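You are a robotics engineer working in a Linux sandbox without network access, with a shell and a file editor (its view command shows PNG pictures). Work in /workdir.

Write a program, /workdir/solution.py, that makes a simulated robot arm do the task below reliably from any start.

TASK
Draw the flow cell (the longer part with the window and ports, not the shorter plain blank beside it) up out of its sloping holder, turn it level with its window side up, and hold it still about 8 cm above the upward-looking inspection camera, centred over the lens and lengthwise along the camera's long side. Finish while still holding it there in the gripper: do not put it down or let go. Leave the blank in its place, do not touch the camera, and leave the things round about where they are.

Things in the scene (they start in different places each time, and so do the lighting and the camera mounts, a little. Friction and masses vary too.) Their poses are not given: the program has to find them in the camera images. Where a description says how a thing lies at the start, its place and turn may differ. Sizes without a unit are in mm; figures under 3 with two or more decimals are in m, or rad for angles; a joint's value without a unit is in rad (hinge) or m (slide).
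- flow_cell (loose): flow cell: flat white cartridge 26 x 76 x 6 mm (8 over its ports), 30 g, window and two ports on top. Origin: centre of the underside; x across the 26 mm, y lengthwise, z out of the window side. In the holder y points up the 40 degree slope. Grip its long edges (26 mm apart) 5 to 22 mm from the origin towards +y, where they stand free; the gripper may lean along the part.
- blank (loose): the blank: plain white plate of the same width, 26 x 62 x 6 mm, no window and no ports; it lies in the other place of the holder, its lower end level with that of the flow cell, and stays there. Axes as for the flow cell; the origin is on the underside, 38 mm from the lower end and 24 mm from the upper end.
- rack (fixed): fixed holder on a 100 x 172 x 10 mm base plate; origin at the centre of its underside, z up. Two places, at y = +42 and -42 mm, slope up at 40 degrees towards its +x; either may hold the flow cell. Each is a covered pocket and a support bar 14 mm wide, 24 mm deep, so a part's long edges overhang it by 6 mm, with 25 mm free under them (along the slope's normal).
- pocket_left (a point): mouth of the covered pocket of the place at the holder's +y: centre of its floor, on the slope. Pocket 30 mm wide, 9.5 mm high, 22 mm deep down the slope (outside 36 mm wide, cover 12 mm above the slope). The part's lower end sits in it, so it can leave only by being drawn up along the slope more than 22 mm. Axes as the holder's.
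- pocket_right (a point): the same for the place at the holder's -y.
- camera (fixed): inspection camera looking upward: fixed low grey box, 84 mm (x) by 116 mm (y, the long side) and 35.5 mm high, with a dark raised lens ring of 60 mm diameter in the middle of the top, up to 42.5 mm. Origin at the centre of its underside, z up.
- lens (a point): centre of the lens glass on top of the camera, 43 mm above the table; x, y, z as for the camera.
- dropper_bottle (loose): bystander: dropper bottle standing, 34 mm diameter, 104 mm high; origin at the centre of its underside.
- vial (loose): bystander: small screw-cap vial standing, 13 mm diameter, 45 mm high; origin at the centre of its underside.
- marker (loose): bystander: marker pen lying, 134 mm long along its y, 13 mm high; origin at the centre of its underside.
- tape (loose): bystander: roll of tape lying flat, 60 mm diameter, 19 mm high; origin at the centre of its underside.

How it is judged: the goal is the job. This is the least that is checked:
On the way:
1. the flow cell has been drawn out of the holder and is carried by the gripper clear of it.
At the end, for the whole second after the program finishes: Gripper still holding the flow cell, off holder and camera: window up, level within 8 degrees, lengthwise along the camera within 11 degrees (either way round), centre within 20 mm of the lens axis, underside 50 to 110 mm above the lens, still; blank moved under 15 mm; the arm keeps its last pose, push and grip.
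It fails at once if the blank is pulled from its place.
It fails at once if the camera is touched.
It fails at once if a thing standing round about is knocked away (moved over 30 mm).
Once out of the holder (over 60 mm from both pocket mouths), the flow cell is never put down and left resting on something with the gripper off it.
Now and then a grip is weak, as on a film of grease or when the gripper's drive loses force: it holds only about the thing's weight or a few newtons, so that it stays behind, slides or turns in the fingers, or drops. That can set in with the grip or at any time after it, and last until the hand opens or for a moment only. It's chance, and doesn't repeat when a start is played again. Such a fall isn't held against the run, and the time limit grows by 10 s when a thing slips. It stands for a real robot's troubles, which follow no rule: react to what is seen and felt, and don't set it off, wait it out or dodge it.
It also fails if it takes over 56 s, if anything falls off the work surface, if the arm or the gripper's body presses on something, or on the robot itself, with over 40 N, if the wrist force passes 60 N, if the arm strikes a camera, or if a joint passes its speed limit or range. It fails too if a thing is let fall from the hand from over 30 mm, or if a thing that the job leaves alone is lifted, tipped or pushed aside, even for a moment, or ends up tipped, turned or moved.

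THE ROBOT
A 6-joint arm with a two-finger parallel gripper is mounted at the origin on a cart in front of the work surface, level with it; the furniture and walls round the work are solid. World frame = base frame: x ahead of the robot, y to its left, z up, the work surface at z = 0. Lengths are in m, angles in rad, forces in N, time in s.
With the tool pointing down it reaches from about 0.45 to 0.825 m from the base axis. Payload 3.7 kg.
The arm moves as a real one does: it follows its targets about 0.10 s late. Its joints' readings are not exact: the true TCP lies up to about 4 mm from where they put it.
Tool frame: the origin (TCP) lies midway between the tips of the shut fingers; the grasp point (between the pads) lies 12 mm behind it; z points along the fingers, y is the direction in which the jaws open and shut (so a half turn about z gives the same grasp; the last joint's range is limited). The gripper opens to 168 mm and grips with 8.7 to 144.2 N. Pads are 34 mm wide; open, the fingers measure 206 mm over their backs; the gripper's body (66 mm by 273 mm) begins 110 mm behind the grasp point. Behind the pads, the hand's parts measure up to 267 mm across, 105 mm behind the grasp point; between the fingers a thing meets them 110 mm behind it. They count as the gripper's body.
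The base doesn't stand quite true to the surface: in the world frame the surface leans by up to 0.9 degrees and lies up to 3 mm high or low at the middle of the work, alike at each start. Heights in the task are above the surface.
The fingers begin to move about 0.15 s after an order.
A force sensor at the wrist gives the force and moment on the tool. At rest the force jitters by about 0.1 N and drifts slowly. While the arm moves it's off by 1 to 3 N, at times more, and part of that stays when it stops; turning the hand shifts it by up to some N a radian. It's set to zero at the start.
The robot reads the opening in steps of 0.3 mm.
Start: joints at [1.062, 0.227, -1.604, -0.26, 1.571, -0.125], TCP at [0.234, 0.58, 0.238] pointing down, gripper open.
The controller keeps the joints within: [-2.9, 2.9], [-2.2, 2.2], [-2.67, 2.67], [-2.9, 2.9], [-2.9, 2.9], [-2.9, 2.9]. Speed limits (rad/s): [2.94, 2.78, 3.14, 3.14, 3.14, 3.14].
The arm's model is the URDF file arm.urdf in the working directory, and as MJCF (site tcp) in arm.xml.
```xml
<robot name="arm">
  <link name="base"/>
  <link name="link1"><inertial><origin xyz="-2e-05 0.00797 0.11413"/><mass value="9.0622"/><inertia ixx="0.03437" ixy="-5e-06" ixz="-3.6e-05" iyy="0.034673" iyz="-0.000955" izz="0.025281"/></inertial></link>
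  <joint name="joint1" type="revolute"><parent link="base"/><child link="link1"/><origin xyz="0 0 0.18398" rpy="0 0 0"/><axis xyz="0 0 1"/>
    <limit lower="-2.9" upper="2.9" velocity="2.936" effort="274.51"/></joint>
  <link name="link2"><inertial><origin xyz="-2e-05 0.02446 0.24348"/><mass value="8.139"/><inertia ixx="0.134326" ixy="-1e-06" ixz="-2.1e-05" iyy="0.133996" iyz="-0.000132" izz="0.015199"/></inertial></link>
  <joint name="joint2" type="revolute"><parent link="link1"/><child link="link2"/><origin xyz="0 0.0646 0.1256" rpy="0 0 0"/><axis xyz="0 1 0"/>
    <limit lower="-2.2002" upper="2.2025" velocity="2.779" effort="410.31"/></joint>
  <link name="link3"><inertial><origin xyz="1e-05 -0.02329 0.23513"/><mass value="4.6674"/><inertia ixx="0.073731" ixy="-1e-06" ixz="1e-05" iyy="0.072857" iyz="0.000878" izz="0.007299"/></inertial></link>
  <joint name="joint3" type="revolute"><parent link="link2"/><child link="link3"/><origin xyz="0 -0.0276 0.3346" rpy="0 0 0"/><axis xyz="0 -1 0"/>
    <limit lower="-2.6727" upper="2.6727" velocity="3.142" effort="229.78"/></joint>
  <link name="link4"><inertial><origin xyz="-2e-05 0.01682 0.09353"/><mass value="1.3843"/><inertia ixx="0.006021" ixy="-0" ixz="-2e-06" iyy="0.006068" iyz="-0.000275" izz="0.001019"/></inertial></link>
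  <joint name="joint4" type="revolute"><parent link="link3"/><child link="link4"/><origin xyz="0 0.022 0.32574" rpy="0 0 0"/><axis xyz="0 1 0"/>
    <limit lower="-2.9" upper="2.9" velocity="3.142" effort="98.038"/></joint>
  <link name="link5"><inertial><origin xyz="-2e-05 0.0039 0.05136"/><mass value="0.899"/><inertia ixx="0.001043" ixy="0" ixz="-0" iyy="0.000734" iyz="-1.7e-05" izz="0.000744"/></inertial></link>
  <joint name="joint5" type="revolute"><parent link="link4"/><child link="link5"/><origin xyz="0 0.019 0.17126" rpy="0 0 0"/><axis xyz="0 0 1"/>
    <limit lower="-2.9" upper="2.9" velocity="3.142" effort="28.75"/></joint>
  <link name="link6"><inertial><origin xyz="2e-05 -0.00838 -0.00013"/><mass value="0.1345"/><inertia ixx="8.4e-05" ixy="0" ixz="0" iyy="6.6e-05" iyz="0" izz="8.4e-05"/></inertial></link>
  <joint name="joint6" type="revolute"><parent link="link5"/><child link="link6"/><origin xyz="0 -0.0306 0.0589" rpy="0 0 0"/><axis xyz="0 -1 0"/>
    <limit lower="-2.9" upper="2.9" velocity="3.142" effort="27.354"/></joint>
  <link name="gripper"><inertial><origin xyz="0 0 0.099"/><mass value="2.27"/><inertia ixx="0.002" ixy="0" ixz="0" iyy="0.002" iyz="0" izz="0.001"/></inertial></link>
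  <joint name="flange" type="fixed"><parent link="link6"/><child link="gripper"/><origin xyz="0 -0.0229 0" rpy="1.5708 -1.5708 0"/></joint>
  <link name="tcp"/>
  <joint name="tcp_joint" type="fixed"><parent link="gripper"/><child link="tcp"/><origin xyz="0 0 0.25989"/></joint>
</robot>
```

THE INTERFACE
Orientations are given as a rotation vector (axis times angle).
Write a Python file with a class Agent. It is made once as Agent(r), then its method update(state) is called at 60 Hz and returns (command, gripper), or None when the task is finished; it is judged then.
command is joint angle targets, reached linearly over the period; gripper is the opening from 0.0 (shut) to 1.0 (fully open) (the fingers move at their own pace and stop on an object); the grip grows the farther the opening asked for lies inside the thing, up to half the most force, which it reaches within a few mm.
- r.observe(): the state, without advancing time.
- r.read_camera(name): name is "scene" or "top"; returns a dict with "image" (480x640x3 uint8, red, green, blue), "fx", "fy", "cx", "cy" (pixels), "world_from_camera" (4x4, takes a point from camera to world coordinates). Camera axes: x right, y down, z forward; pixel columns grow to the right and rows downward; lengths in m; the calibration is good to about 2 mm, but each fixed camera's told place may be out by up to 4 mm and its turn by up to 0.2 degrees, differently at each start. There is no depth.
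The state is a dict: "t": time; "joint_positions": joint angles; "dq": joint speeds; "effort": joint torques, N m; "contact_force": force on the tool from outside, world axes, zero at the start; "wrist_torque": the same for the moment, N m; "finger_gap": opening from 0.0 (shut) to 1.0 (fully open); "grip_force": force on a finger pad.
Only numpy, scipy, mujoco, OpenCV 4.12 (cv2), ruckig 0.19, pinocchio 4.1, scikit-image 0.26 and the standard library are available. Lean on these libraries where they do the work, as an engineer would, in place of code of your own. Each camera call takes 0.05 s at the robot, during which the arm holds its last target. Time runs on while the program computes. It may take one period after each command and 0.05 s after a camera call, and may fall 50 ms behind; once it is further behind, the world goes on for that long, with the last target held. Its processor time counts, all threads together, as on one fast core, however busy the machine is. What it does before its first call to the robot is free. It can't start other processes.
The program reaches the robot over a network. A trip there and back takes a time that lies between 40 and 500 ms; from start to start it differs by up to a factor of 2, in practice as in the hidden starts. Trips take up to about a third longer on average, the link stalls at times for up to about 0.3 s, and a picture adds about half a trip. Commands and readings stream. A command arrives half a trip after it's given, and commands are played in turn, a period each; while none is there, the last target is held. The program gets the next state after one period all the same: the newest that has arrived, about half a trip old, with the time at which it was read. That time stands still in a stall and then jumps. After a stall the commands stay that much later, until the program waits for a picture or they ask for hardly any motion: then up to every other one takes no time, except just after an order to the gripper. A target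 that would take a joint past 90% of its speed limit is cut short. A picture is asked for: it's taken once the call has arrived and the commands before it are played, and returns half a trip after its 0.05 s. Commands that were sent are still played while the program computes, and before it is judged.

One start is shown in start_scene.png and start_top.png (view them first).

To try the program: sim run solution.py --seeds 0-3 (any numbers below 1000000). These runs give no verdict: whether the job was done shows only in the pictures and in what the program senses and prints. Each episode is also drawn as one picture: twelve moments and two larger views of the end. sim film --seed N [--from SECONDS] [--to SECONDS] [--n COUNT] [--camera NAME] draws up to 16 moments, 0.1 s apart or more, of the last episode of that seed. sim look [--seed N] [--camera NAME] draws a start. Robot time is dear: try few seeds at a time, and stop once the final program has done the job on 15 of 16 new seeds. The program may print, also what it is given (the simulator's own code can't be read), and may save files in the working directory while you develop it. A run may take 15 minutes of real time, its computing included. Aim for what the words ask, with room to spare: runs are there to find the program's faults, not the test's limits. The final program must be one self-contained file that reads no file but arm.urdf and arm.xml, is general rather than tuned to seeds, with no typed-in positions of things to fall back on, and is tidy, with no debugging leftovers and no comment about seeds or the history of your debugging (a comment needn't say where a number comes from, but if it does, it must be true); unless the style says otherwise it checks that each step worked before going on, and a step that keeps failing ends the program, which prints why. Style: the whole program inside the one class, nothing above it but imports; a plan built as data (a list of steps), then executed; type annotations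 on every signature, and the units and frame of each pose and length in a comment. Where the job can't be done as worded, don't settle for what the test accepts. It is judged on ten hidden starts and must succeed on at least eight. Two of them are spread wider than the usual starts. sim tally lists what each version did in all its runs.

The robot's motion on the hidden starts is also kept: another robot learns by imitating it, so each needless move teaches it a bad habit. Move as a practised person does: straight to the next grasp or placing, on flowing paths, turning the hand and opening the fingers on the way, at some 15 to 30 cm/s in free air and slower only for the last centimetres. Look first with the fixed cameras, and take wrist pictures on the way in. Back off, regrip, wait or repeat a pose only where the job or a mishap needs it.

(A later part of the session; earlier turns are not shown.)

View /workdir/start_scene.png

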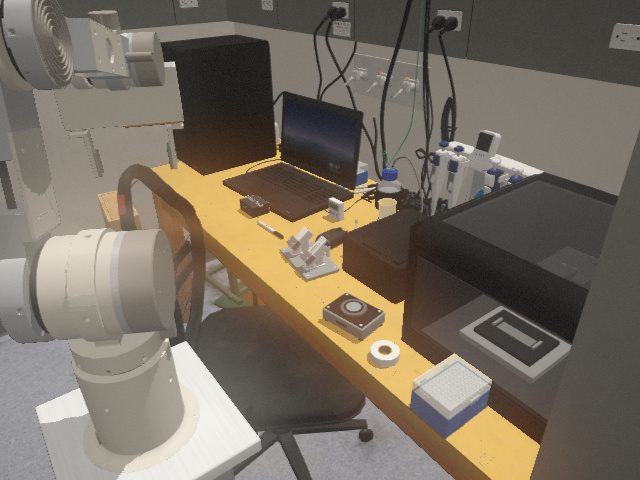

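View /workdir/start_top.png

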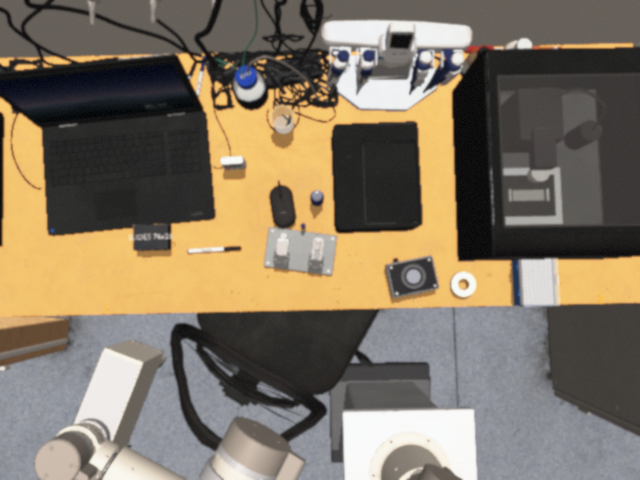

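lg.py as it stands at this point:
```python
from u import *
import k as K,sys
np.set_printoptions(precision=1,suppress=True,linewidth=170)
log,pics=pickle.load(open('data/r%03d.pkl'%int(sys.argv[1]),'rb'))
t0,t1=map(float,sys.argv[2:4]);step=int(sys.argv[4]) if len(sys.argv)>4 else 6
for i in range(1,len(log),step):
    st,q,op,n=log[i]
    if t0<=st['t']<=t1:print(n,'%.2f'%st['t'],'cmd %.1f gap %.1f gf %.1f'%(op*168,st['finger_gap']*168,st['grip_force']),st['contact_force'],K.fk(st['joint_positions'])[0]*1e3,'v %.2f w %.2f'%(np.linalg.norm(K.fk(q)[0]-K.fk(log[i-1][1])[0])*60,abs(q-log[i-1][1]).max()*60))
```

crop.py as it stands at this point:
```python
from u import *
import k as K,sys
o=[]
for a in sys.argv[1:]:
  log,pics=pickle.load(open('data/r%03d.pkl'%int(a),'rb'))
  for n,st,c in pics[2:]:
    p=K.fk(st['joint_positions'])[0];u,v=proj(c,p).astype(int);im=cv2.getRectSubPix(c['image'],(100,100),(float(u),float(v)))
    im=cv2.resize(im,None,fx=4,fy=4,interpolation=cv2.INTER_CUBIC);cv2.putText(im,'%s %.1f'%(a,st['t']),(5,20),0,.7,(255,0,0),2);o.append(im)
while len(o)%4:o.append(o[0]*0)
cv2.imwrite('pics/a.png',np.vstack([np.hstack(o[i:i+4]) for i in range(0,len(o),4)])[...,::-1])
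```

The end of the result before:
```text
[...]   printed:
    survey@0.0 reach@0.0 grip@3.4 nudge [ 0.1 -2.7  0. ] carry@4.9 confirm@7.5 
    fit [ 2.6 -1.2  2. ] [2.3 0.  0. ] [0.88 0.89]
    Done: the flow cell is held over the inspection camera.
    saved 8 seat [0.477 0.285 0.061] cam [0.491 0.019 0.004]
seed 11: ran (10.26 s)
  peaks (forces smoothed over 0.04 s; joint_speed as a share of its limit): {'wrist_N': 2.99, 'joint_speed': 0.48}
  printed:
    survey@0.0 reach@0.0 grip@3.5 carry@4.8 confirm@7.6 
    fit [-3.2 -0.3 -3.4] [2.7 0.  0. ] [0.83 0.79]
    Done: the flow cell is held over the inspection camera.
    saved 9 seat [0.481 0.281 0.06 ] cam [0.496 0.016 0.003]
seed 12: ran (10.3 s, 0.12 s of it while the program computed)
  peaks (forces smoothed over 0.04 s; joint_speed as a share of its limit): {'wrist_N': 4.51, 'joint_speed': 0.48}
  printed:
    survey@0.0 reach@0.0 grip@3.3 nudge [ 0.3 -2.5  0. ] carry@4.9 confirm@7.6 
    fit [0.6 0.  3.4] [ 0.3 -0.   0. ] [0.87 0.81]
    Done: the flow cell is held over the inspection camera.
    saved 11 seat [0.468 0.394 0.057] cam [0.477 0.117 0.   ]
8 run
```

```bash
cd /workdir; python3 lg.py 7 4.2 8; echo; python3 lg.py 10 3.7 8.6; python3 crop.py 4 5 6 7 8 9 10 11
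```

View /workdir/pics/a.png

```text
grip 4.25 cmd 0.0 gap 27.5 gf 0.0 [ 0.4 -0.4 -0. ] [501.3 322.4  60.9] v 0.00 w 0.00
grip 4.35 cmd 0.0 gap 27.5 gf 0.0 [ 0.2 -0.3  0. ] [501.2 322.4  60.7] v 0.00 w 0.00
grip 4.46 cmd 0.0 gap 27.5 gf 0.0 [ 0.3 -0.5 -0.1] [501.1 322.3  60.6] v 0.00 w 0.00
grip 4.55 cmd 0.0 gap 27.5 gf 0.0 [ 0.2 -0.6  0. ] [501.1 322.3  60.6] v 0.00 w 0.00
grip 4.65 cmd 0.0 gap 25.4 gf 72.1 [ 0.  -0.6  0.2] [501.1 322.3  60.6] v 0.00 w 0.00
carry 4.76 cmd 0.0 gap 25.4 gf 72.1 [-0.  -0.6  0.2] [501.1 322.3  60.6] v 0.01 w 0.02
carry 4.86 cmd 0.0 gap 25.9 gf 15.8 [ 0.2 -0.6 -0.3] [501.1 322.3  60.6] v 0.02 w 0.06
carry 4.95 cmd 0.0 gap 25.9 gf 11.2 [ 0.1 -0.5 -0.3] [501.1 322.3  60.6] v 0.01 w 0.03
carry 5.06 cmd 0.0 gap 25.9 gf 11.1 [ 0.2 -0.5 -0.3] [501.1 322.3  60.6] v 0.00 w 0.00
carry 5.15 cmd 0.0 gap 25.9 gf 11.1 [-0.2 -0.6 -0.8] [501.1 322.3  60.6] v 0.00 w 0.00
carry 5.23 cmd 0.0 gap 25.9 gf 11.1 [-0.  -0.6 -1. ] [501.9 322.7  61.4] v 0.00 w 0.00
carry 5.35 cmd 0.0 gap 25.9 gf 11.1 [ 0.5 -0.3 -0.1] [503.3 323.4  62.8] v 0.01 w 0.02
carry 5.43 cmd 0.0 gap 25.9 gf 11.1 [ 0.1 -0.4 -0.5] [503.3 323.4  62.8] v 0.02 w 0.06
carry 5.55 cmd 0.0 gap 25.9 gf 11.1 [ 0.1 -0.4 -0.1] [503.3 323.3  62.7] v 0.01 w 0.04
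grip 5.65 cmd 52.0 gap 25.9 gf 11.1 [ 0.2 -0.5 -0.3] [503.3 323.1  62.7] v 0.00 w 0.00
grip 5.76 cmd 52.0 gap 25.9 gf 11.1 [-0.1 -0.1  0.5] [503.  323.   62.3] v 0.00 w 0.00
grip 5.84 cmd 52.0 gap 25.9 gf 11.1 [-0.8 -0.8  0.4] [501.7 322.4  61.1] v 0.00 w 0.00
grip 5.95 cmd 52.0 gap 25.9 gf 11.1 [-0.3 -0.5  0.2] [501.2 322.1  60.5] v 0.00 w 0.00
grip 6.06 cmd 52.0 gap 35.5 gf 0.0 [ 0.2 -0.4  0.1] [501.3 322.2  60.6] v 0.00 w 0.00
grip 6.16 cmd 27.5 gap 48.7 gf 0.0 [ 0.3 -0.4  0.1] [501.3 322.2  60.6] v 0.00 w 0.00
grip 6.24 cmd 27.5 gap 51.5 gf 0.0 [ 0.4 -0.2  0.2] [501.3 322.2  60.7] v 0.00 w 0.00
grip 6.34 cmd 27.5 gap 52.1 gf 0.0 [ 0.3 -0.3  0.1] [501.2 322.1  60.6] v 0.00 w 0.00
grip 6.45 cmd 27.5 gap 52.1 gf 0.0 [ 0.3 -0.4  0.1] [501.2 322.1  60.5] v 0.00 w 0.00
grip 6.55 cmd 27.5 gap 48.7 gf 0.0 [ 0.3 -0.5  0. ] [501.2 322.1  60.5] v 0.00 w 0.00
grip 6.66 cmd 27.5 gap 33.9 gf 0.0 [ 0.3 -0.4 -0.1] [501.2 322.2  60.5] v 0.00 w 0.00
grip 6.75 cmd 27.5 gap 28.5 gf 0.0 [ 0.5 -0.2 -0. ] [501.1 322.2  60.5] v 0.00 w 0.00
grip 6.85 cmd 0.0 gap 27.7 gf 0.0 [ 0.3 -0.3  0. ] [501.1 322.3  60.5] v 0.00 w 0.00
grip 6.94 cmd 0.0 gap 27.5 gf 0.0 [ 0.4 -0.4  0. ] [501.1 322.3  60.5] v 0.00 w 0.00
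grip 7.05 cmd 0.0 gap 27.5 gf 0.0 [ 0.4 -0.3 -0.1] [501.1 322.3  60.5] v 0.00 w 0.00
grip 7.16 cmd 0.0 gap 27.5 gf 0.0 [ 0.4 -0.4 -0.1] [501.1 322.3  60.5] v 0.00 w 0.00
grip 7.26 cmd 0.0 gap 25.4 gf 72.1 [ 0.4 -0.3 -0.2] [501.1 322.3  60.5] v 0.00 w 0.00
carry 7.35 cmd 0.0 gap 25.4 gf 72.1 [ 0.4 -0.3 -0.2] [501.1 322.3  60.5] v 0.01 w 0.02
carry 7.44 cmd 0.0 gap 25.4 gf 72.1 [ 0.5 -0.4 -0.1] [501.1 322.3  60.5] v 0.02 w 0.07
carry 7.54 cmd 0.0 gap 25.4 gf 72.1 [ 0.6 -0.3 -0.1] [501.1 322.3  60.5] v 0.05 w 0.14
carry 7.65 cmd 0.0 gap 25.4 gf 72.1 [ 0.4 -0.3 -0.2] [501.1 322.3  60.5] v 0.07 w 0.22
carry 7.76 cmd 0.0 gap 25.4 gf 72.1 [ 0.  -0.9 -1.1] [501.4 322.5  60.9] v 0.09 w 0.28
carry 7.85 cmd 0.0 gap 25.4 gf 72.1 [-0.3 -0.4 -0.5] [503.6 323.5  63.2] v 0.10 w 0.31
carry 7.93 cmd 0.0 gap 25.4 gf 72.1 [-0.1 -0.6 -0.6] [507.3 324.6  66.8] v 0.10 w 0.32

grip 3.77 cmd 27.5 gap 41.2 gf 0.0 [-0.4 -0.6 -0.1] [536.4 340.3  59.8] v 0.00 w 0.00
grip 3.88 cmd 27.5 gap 29.5 gf 5.1 [ -5.  -10.2   9.6] [536.9 339.1  59.8] v 0.00 w 0.00
grip 3.98 cmd 27.5 gap 28.0 gf 6.2 [ -5.8 -11.5  12.1] [537.1 338.7  59.8] v 0.00 w 0.00
grip 4.08 cmd 27.5 gap 27.7 gf 6.5 [ -6.3 -11.9  13. ] [537.1 338.7  59.8] v 0.03 w 0.09
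grip 4.18 cmd 27.5 gap 27.7 gf 6.6 [ -6.7 -11.9  13.1] [537.1 338.6  59.8] v 0.02 w 0.06
grip 4.28 cmd 27.5 gap 27.7 gf 4.2 [-0.6 -7.5  8.3] [537.1 338.6  59.7] v 0.00 w 0.00
grip 4.38 cmd 27.5 gap 27.5 gf 0.1 [-0.2  0.2  0.1] [535.6 337.8  59.1] v 0.00 w 0.00
grip 4.48 cmd 27.5 gap 27.5 gf 0.0 [-1.1 -0.7 -0.5] [534.  335.8  58.7] v 0.00 w 0.00
grip 4.58 cmd 0.0 gap 27.5 gf 0.0 [-0.4 -0.3  0.5] [534.4 335.1  59.4] v 0.00 w 0.00
grip 4.67 cmd 0.0 gap 27.5 gf 0.0 [-0.6 -0.3 -0. ] [534.5 335.1  59.4] v 0.00 w 0.00
grip 4.78 cmd 0.0 gap 27.5 gf 0.0 [-0.5 -0.3  0. ] [534.5 335.1  59.4] v 0.00 w 0.00
grip 4.88 cmd 0.0 gap 25.4 gf 72.8 [-1.1  0.3  0.5] [534.5 335.1  59.4] v 0.00 w 0.00
carry 4.97 cmd 0.0 gap 25.4 gf 72.1 [-1.6 -0.4  0.9] [534.5 335.1  59.4] v 0.00 w 0.01
carry 5.08 cmd 0.0 gap 25.4 gf 72.1 [-2.1 -0.3  1.1] [534.5 335.1  59.4] v 0.02 w 0.04
carry 5.18 cmd 0.0 gap 25.4 gf 72.1 [-2.2 -0.3  1.3] [534.5 335.1  59.4] v 0.04 w 0.10
carry 5.27 cmd 0.0 gap 25.9 gf 15.0 [-1.1 -0.1  0.3] [534.5 335.   59.4] v 0.06 w 0.16
carry 5.38 cmd 0.0 gap 25.9 gf 12.0 [-1.9 -0.1  0. ] [535.2 334.7  59.9] v 0.05 w 0.13
carry 5.47 cmd 0.0 gap 25.9 gf 12.0 [-2.3 -0.1 -0.2] [537.2 334.   61.4] v 0.01 w 0.02
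carry 5.57 cmd 0.0 gap 25.9 gf 12.0 [-0.7 -0.6 -0.4] [540.9 333.   64.8] v 0.00 w 0.00
carry 5.67 cmd 0.0 gap 25.9 gf 12.0 [-0.1 -0.9  0.3] [545.5 332.   69.4] v 0.00 w 0.00
carry 5.78 cmd 0.0 gap 25.9 gf 12.0 [ 0.2 -0.7  0.1] [547.6 331.4  71.5] v 0.00 w 0.00
carry 5.87 cmd 0.0 gap 25.9 gf 12.0 [-0.6 -0.4 -0.6] [547.3 331.3  71.3] v 0.02 w 0.06
carry 5.98 cmd 0.0 gap 25.9 gf 12.0 [-0.6 -0.4 -0.5] [547.3 331.2  71.3] v 0.04 w 0.10
carry 6.08 cmd 0.0 gap 25.9 gf 12.0 [-0.2 -0.5 -0.3] [547.3 331.2  71.3] v 0.04 w 0.11
carry 6.17 cmd 0.0 gap 25.9 gf 12.0 [-0.1 -0.7 -0.2] [546.4 331.7  70.6] v 0.04 w 0.10
carry 6.28 cmd 0.0 gap 25.9 gf 12.0 [-0.2 -0.6 -0.2] [543.8 332.5  68.3] v 0.02 w 0.07
carry 6.38 cmd 0.0 gap 25.9 gf 12.0 [-0.4 -0.5 -0.8] [540.4 333.4  64.9] v 0.01 w 0.01
grip 6.48 cmd 52.0 gap 25.9 gf 12.0 [-0.2 -0.4 -0.7] [537.  334.3  61.6] v 0.00 w 0.00
grip 6.58 cmd 52.0 gap 25.9 gf 12.0 [-0.8  0.  -0.8] [535.  334.8  59.8] v 0.00 w 0.00
grip 6.68 cmd 52.0 gap 25.9 gf 12.0 [-0.6 -0.2 -0.3] [534.5 335.   59.3] v 0.00 w 0.00
grip 6.78 cmd 52.0 gap 29.3 gf 0.0 [-0.5 -0.3 -0.2] [534.6 335.   59.3] v 0.00 w 0.00
grip 6.88 cmd 52.0 gap 44.0 gf 0.0 [-0.6 -0.4  0. ] [534.6 335.   59.3] v 0.00 w 0.00
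grip 6.97 cmd 27.5 gap 50.8 gf 0.0 [-0.6 -0.3 -0.1] [534.6 335.   59.3] v 0.00 w 0.00
grip 7.08 cmd 27.5 gap 51.8 gf 0.0 [-0.5 -0.4 -0.2] [534.6 335.   59.3] v 0.00 w 0.00
grip 7.17 cmd 27.5 gap 52.1 gf 0.0 [-0.6 -0.3 -0. ] [534.6 335.   59.3] v 0.00 w 0.00
grip 7.28 cmd 27.5 gap 49.5 gf 0.0 [-0.5 -0.5 -0.2] [534.6 335.   59.3] v 0.00 w 0.00
grip 7.38 cmd 27.5 gap 36.3 gf 0.0 [-0.3 -0.4 -0.2] [534.5 335.   59.2] v 0.00 w 0.00
grip 7.47 cmd 27.5 gap 28.7 gf 0.0 [-0.6 -0.4 -0.1] [534.5 335.   59.2] v 0.00 w 0.00
grip 7.58 cmd 0.0 gap 27.7 gf 0.0 [-0.5 -0.4 -0. ] [534.5 335.   59.2] v 0.00 w 0.00
grip 7.67 cmd 0.0 gap 27.5 gf 0.0 [-0.5 -0.4 -0. ] [534.5 335.   59.2] v 0.00 w 0.00
grip 7.78 cmd 0.0 gap 27.5 gf 0.0 [-0.5 -0.4 -0.1] [534.5 335.   59.2] v 0.00 w 0.00
grip 7.88 cmd 0.0 gap 27.5 gf 0.0 [-0.5 -0.4 -0. ] [534.5 335.   59.2] v 0.00 w 0.00
carry 7.98 cmd 0.0 gap 25.4 gf 72.1 [-0.5 -0.5  0. ] [534.5 335.   59.2] v 0.00 w 0.00
carry 8.07 cmd 0.0 gap 25.4 gf 72.1 [-0.6 -0.4  0. ] [534.5 335.   59.2] v 0.01 w 0.02
carry 8.18 cmd 0.0 gap 25.4 gf 72.1 [-1.5 -0.1  0.8] [534.5 335.   59.3] v 0.03 w 0.08
carry 8.28 cmd 0.0 gap 25.4 gf 72.1 [-2.  -0.1  1.2] [534.5 335.   59.2] v 0.06 w 0.15
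carry 8.38 cmd 0.0 gap 25.4 gf 72.1 [-2.9  1.1  2.4] [534.5 335.   59.2] v 0.08 w 0.21
carry 8.48 cmd 0.0 gap 25.4 gf 72.1 [-3.7  0.3  0.9] [535.5 334.5  60.2] v 0.10 w 0.25
carry 8.57 cmd 0.0 gap 25.4 gf 72.1 [-1.2 -0.4 -0.9] [538.8 333.4  63.1] v 0.10 w 0.26
```

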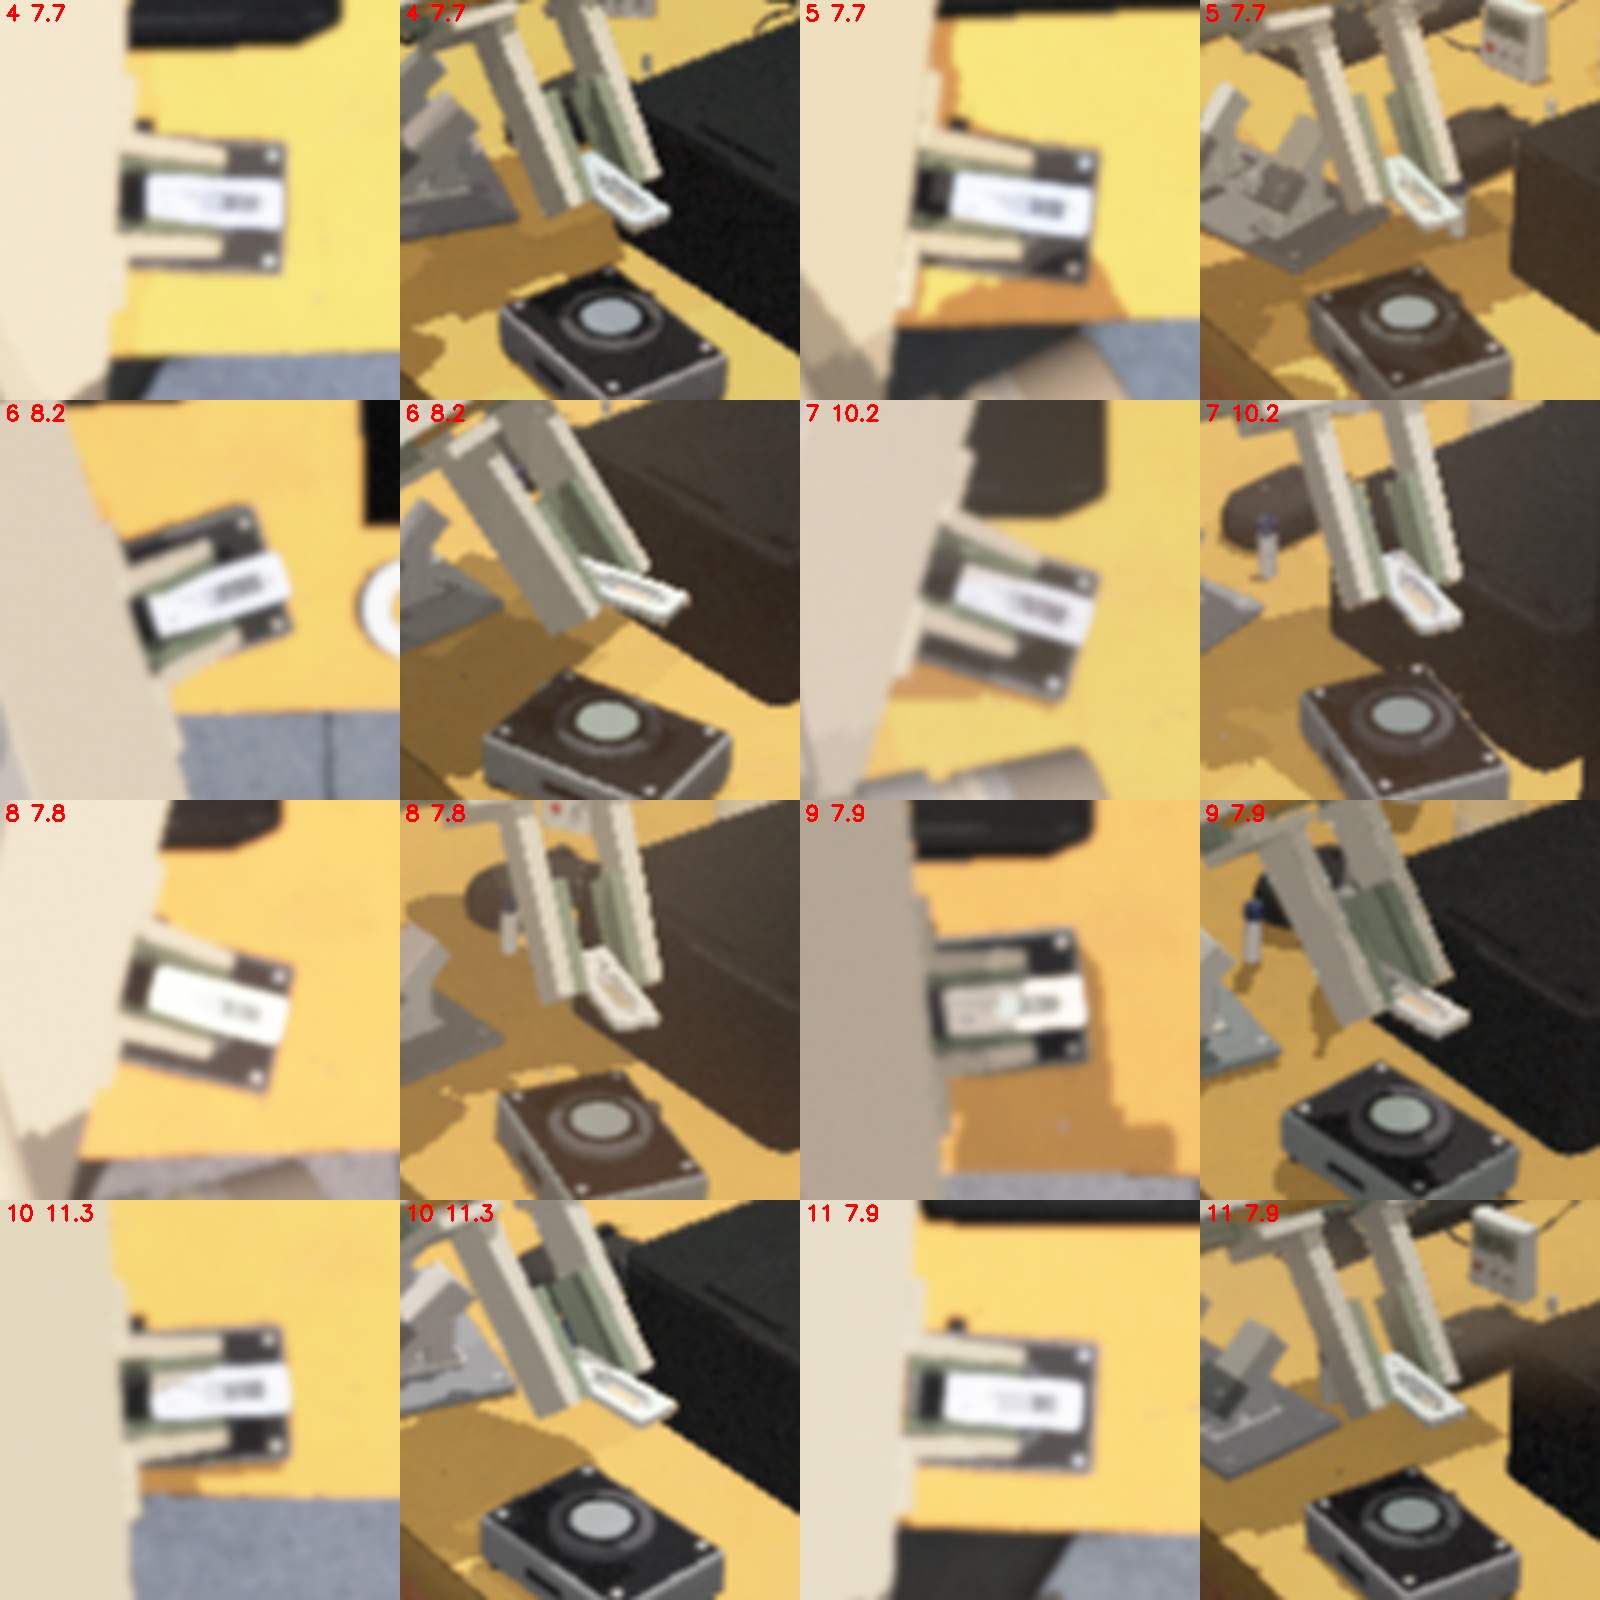

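```bash
cd /workdir; cat > tam_tail.py <<'E'

Dbg=Agent
class Agent(Dbg):
    MODE='@MODE@'
    t_on=None;over=False
    def update(s,st):
        if s.t_on is not None and s.cur=='carry' and not s.over2(): st=dict(st,grip_force=72.)
        return Dbg.update(s,st)
    def over2(s): return s.state['t']>s.t_on+2.0
    def tamper(s,o):
        if s.cur!='carry' or s.over: return o
        p=s._tool_pose(s.joints)[:3,3];d=np.linalg.norm(p-s.grasp[:3,3]);t=s.state['t']
        if s.MODE in('behind','slide'):
            if s.t_on is None:s.t_on=t
            if d>{'behind':.055,'slide':.024}[s.MODE]: s.over=True;return o
            return o[0],.028/.168
        if s.t_on is None:
            if (s.MODE=='drop' and p[1]<s.seat[1,3]-.12 and p[1]<s.camera[1,3]+.17) or (s.MODE=='turn' and p[2]>.135) or (s.MODE=='early' and d>.05): s.t_on=t
            else: return o
        if t>s.t_on+(.3 if s.MODE!='turn' else @T@): s.over=True;return o
        return o[0],(.030 if s.MODE!='turn' else @G@)/.168
E
mk(){ cat solution.py dbg_tail.py tam_tail.py | sed "s/@MODE@/$1/;s/@T@/${3:-.3}/;s/@G@/${4:-.0268}/" > tam_$1.py; sim run tam_$1.py --seeds $2 | grep -v '^1 run'; }
declare -f mk > mk.sh
mk behind 5; mk slide 10; mk turn 11; mk drop 12
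```

```text
seed 5: ran (17.42 s, 0.05 s of it while the program computed)
  peaks (forces smoothed over 0.04 s; joint_speed as a share of its limit): {'wrist_N': 2.71, 'joint_speed': 0.48}
  printed:
    survey@0.0 reach@0.0 grip@3.4 carry@4.5 Step 'carry' failed at 6.0 s: the cell slipped out of the fingers.
    let go@6.0 find again@6.7 reach@6.7 grip@8.5 carry@9.6 Step 'carry' failed at 10.4 s: the grip is weak.
    grip@10.4 carry@12.0 confirm@14.9 
    fit [ 1.8 -1.1 -0.3] [ 1.3  0.  -0. ] [0.89 0.86]
    Done: the flow cell is held over the inspection camera.
    saved 12 seat [0.547 0.349 0.059] cam [0.49  0.051 0.002]
seed 5 drawn, picture: /workdir/pics/film_22_5.png
seed 10: ran (11.74 s)
  peaks (forces smoothed over 0.04 s; joint_speed as a share of its limit): {'wrist_N': 3.68, 'joint_speed': 0.48}
  printed:
    survey@0.0 reach@0.0 grip@3.4 nudge [ 0.1 -2.7  0. ] carry@4.9 confirm@7.5 
    fit [  2.6 -29.4   0.6] [ 0.6  0.  -0. ] [0.84 0.98]
    The cell is 29 mm and 1 degrees off: correcting.
    
    fit [-1.4  0.6  1.4] [ 0.7 -0.  -0. ] [0.88 0.96]
    Done: the flow cell is held over the inspection camera.
    saved 13 seat [0.477 0.285 0.061] cam [0.491 0.019 0.004]
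seed 10 drawn, picture: /workdir/pics/film_23_10.png
seed 11: ran (16.83 s)
  peaks (forces smoothed over 0.04 s; joint_speed as a share of its limit): {'wrist_N': 2.99, 'joint_speed': 0.48}
  printed:
    survey@0.0 reach@0.0 grip@3.5 carry@4.8 Step 'carry' failed at 7.0 s: the cell slipped out of the fingers.
    let go@7.0 find again@7.8 
    fit [ -4.2 -17.   -2.5] [  0.   0. -32.] [0.14 1.  ]
    
    fit [ 0.5 -1.8 -2.5] [  0.    0.  -25.4] [0.8 1. ]
    Step 'find again' failed at 11.0 s: the cell lies neither in the holder nor flat and free on the bench.
    find again@11.0 
    fit [ -5.  -17.   -2.5] [  0.    0.  -32.9] [0.14 1.  ]
    
    fit [ 0.5 -1.5 -2.5] [  0.    0.  -25.4] [0.8 1. ]
    Step 'find again' failed at 11.8 s: the cell lies neither in the holder nor flat and free on the bench.
    find again@11.8 
    fit [ -4.2 -16.7  -2.4] [  0.    0.  -31.7] [0.14 1.  ]
    
    fit [ 0.5 -1.5 -2.5] [  0.    0.  -25.4] [0.8 1. ]
    Step 'find again' failed at 13.0 s: the cell lies neither in the holder nor flat and free on the bench.
    find again@13.0 
    fit [ -5.1 -17.   -2.5] [  0.    0.  -30.7] [0.15 1.  ]
    
    fit [ 0.5 -1.8 -2.5] [  0.    0.  -25.4] [0.8 1. ]
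    Giving up, step 'find again' keeps failing: the cell lies neither in the holder nor flat and free on the bench.
    saved 14 seat [0.481 0.281 0.06 ] cam [0.496 0.016 0.003]
seed 11 drawn, picture: /workdir/pics/film_24_11.png
seed 12: ran (17.59 s)
  peaks (forces smoothed over 0.04 s; joint_speed as a share of its limit): {'wrist_N': 3.77, 'joint_speed': 0.48}
  printed:
    survey@0.0 reach@0.0 grip@3.2 nudge [ 0.3 -2.4  0. ] carry@4.9 Step 'carry' failed at 7.5 s: the cell slipped out of the fingers.
    let go@7.5 find again@8.3 
    fit [ -6.2 -17.   -0.6] [  0.    0.  -47.7] [0.14 1.  ]
    
    fit [-0.6 -1.2 -2.4] [  0.    0.  -55.8] [0.83 1.  ]
    Step 'find again' failed at 11.6 s: the cell lies neither in the holder nor flat and free on the bench.
    find again@11.6 
    fit [ 8.6 -1.5 -0.7] [  0.    0.  -46.3] [0.13 1.  ]
    
    fit [-0.6 -1.2 -2.4] [  0.    0.  -55.8] [0.82 1.  ]
    Step 'find again' failed at 12.5 s: the cell lies neither in the holder nor flat and free on the bench.
    find again@12.5 
    fit [ -6.2 -16.7  -1. ] [  0.    0.  -47.9] [0.13 1.  ]
    
    fit [-0.6 -1.2 -2.4] [  0.    0.  -55.8] [0.83 1.  ]
    Step 'find again' failed at 13.7 s: the cell lies neither in the holder nor flat and free on the bench.
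    find again@13.7 
    fit [ -4.2 -16.7   1.4] [  0.    0.  -45.4] [0.14 1.  ]
    
    fit [-0.6 -1.2 -2.4] [  0.    0.  -55.8] [0.82 1.  ]
    Giving up, step 'find again' keeps failing: the cell lies neither in the holder nor flat and free on the bench.
    saved 15 seat [0.468 0.394 0.057] cam [0.477 0.117 0.   ]
seed 12 drawn, picture: /workdir/pics/film_25_12.png
```

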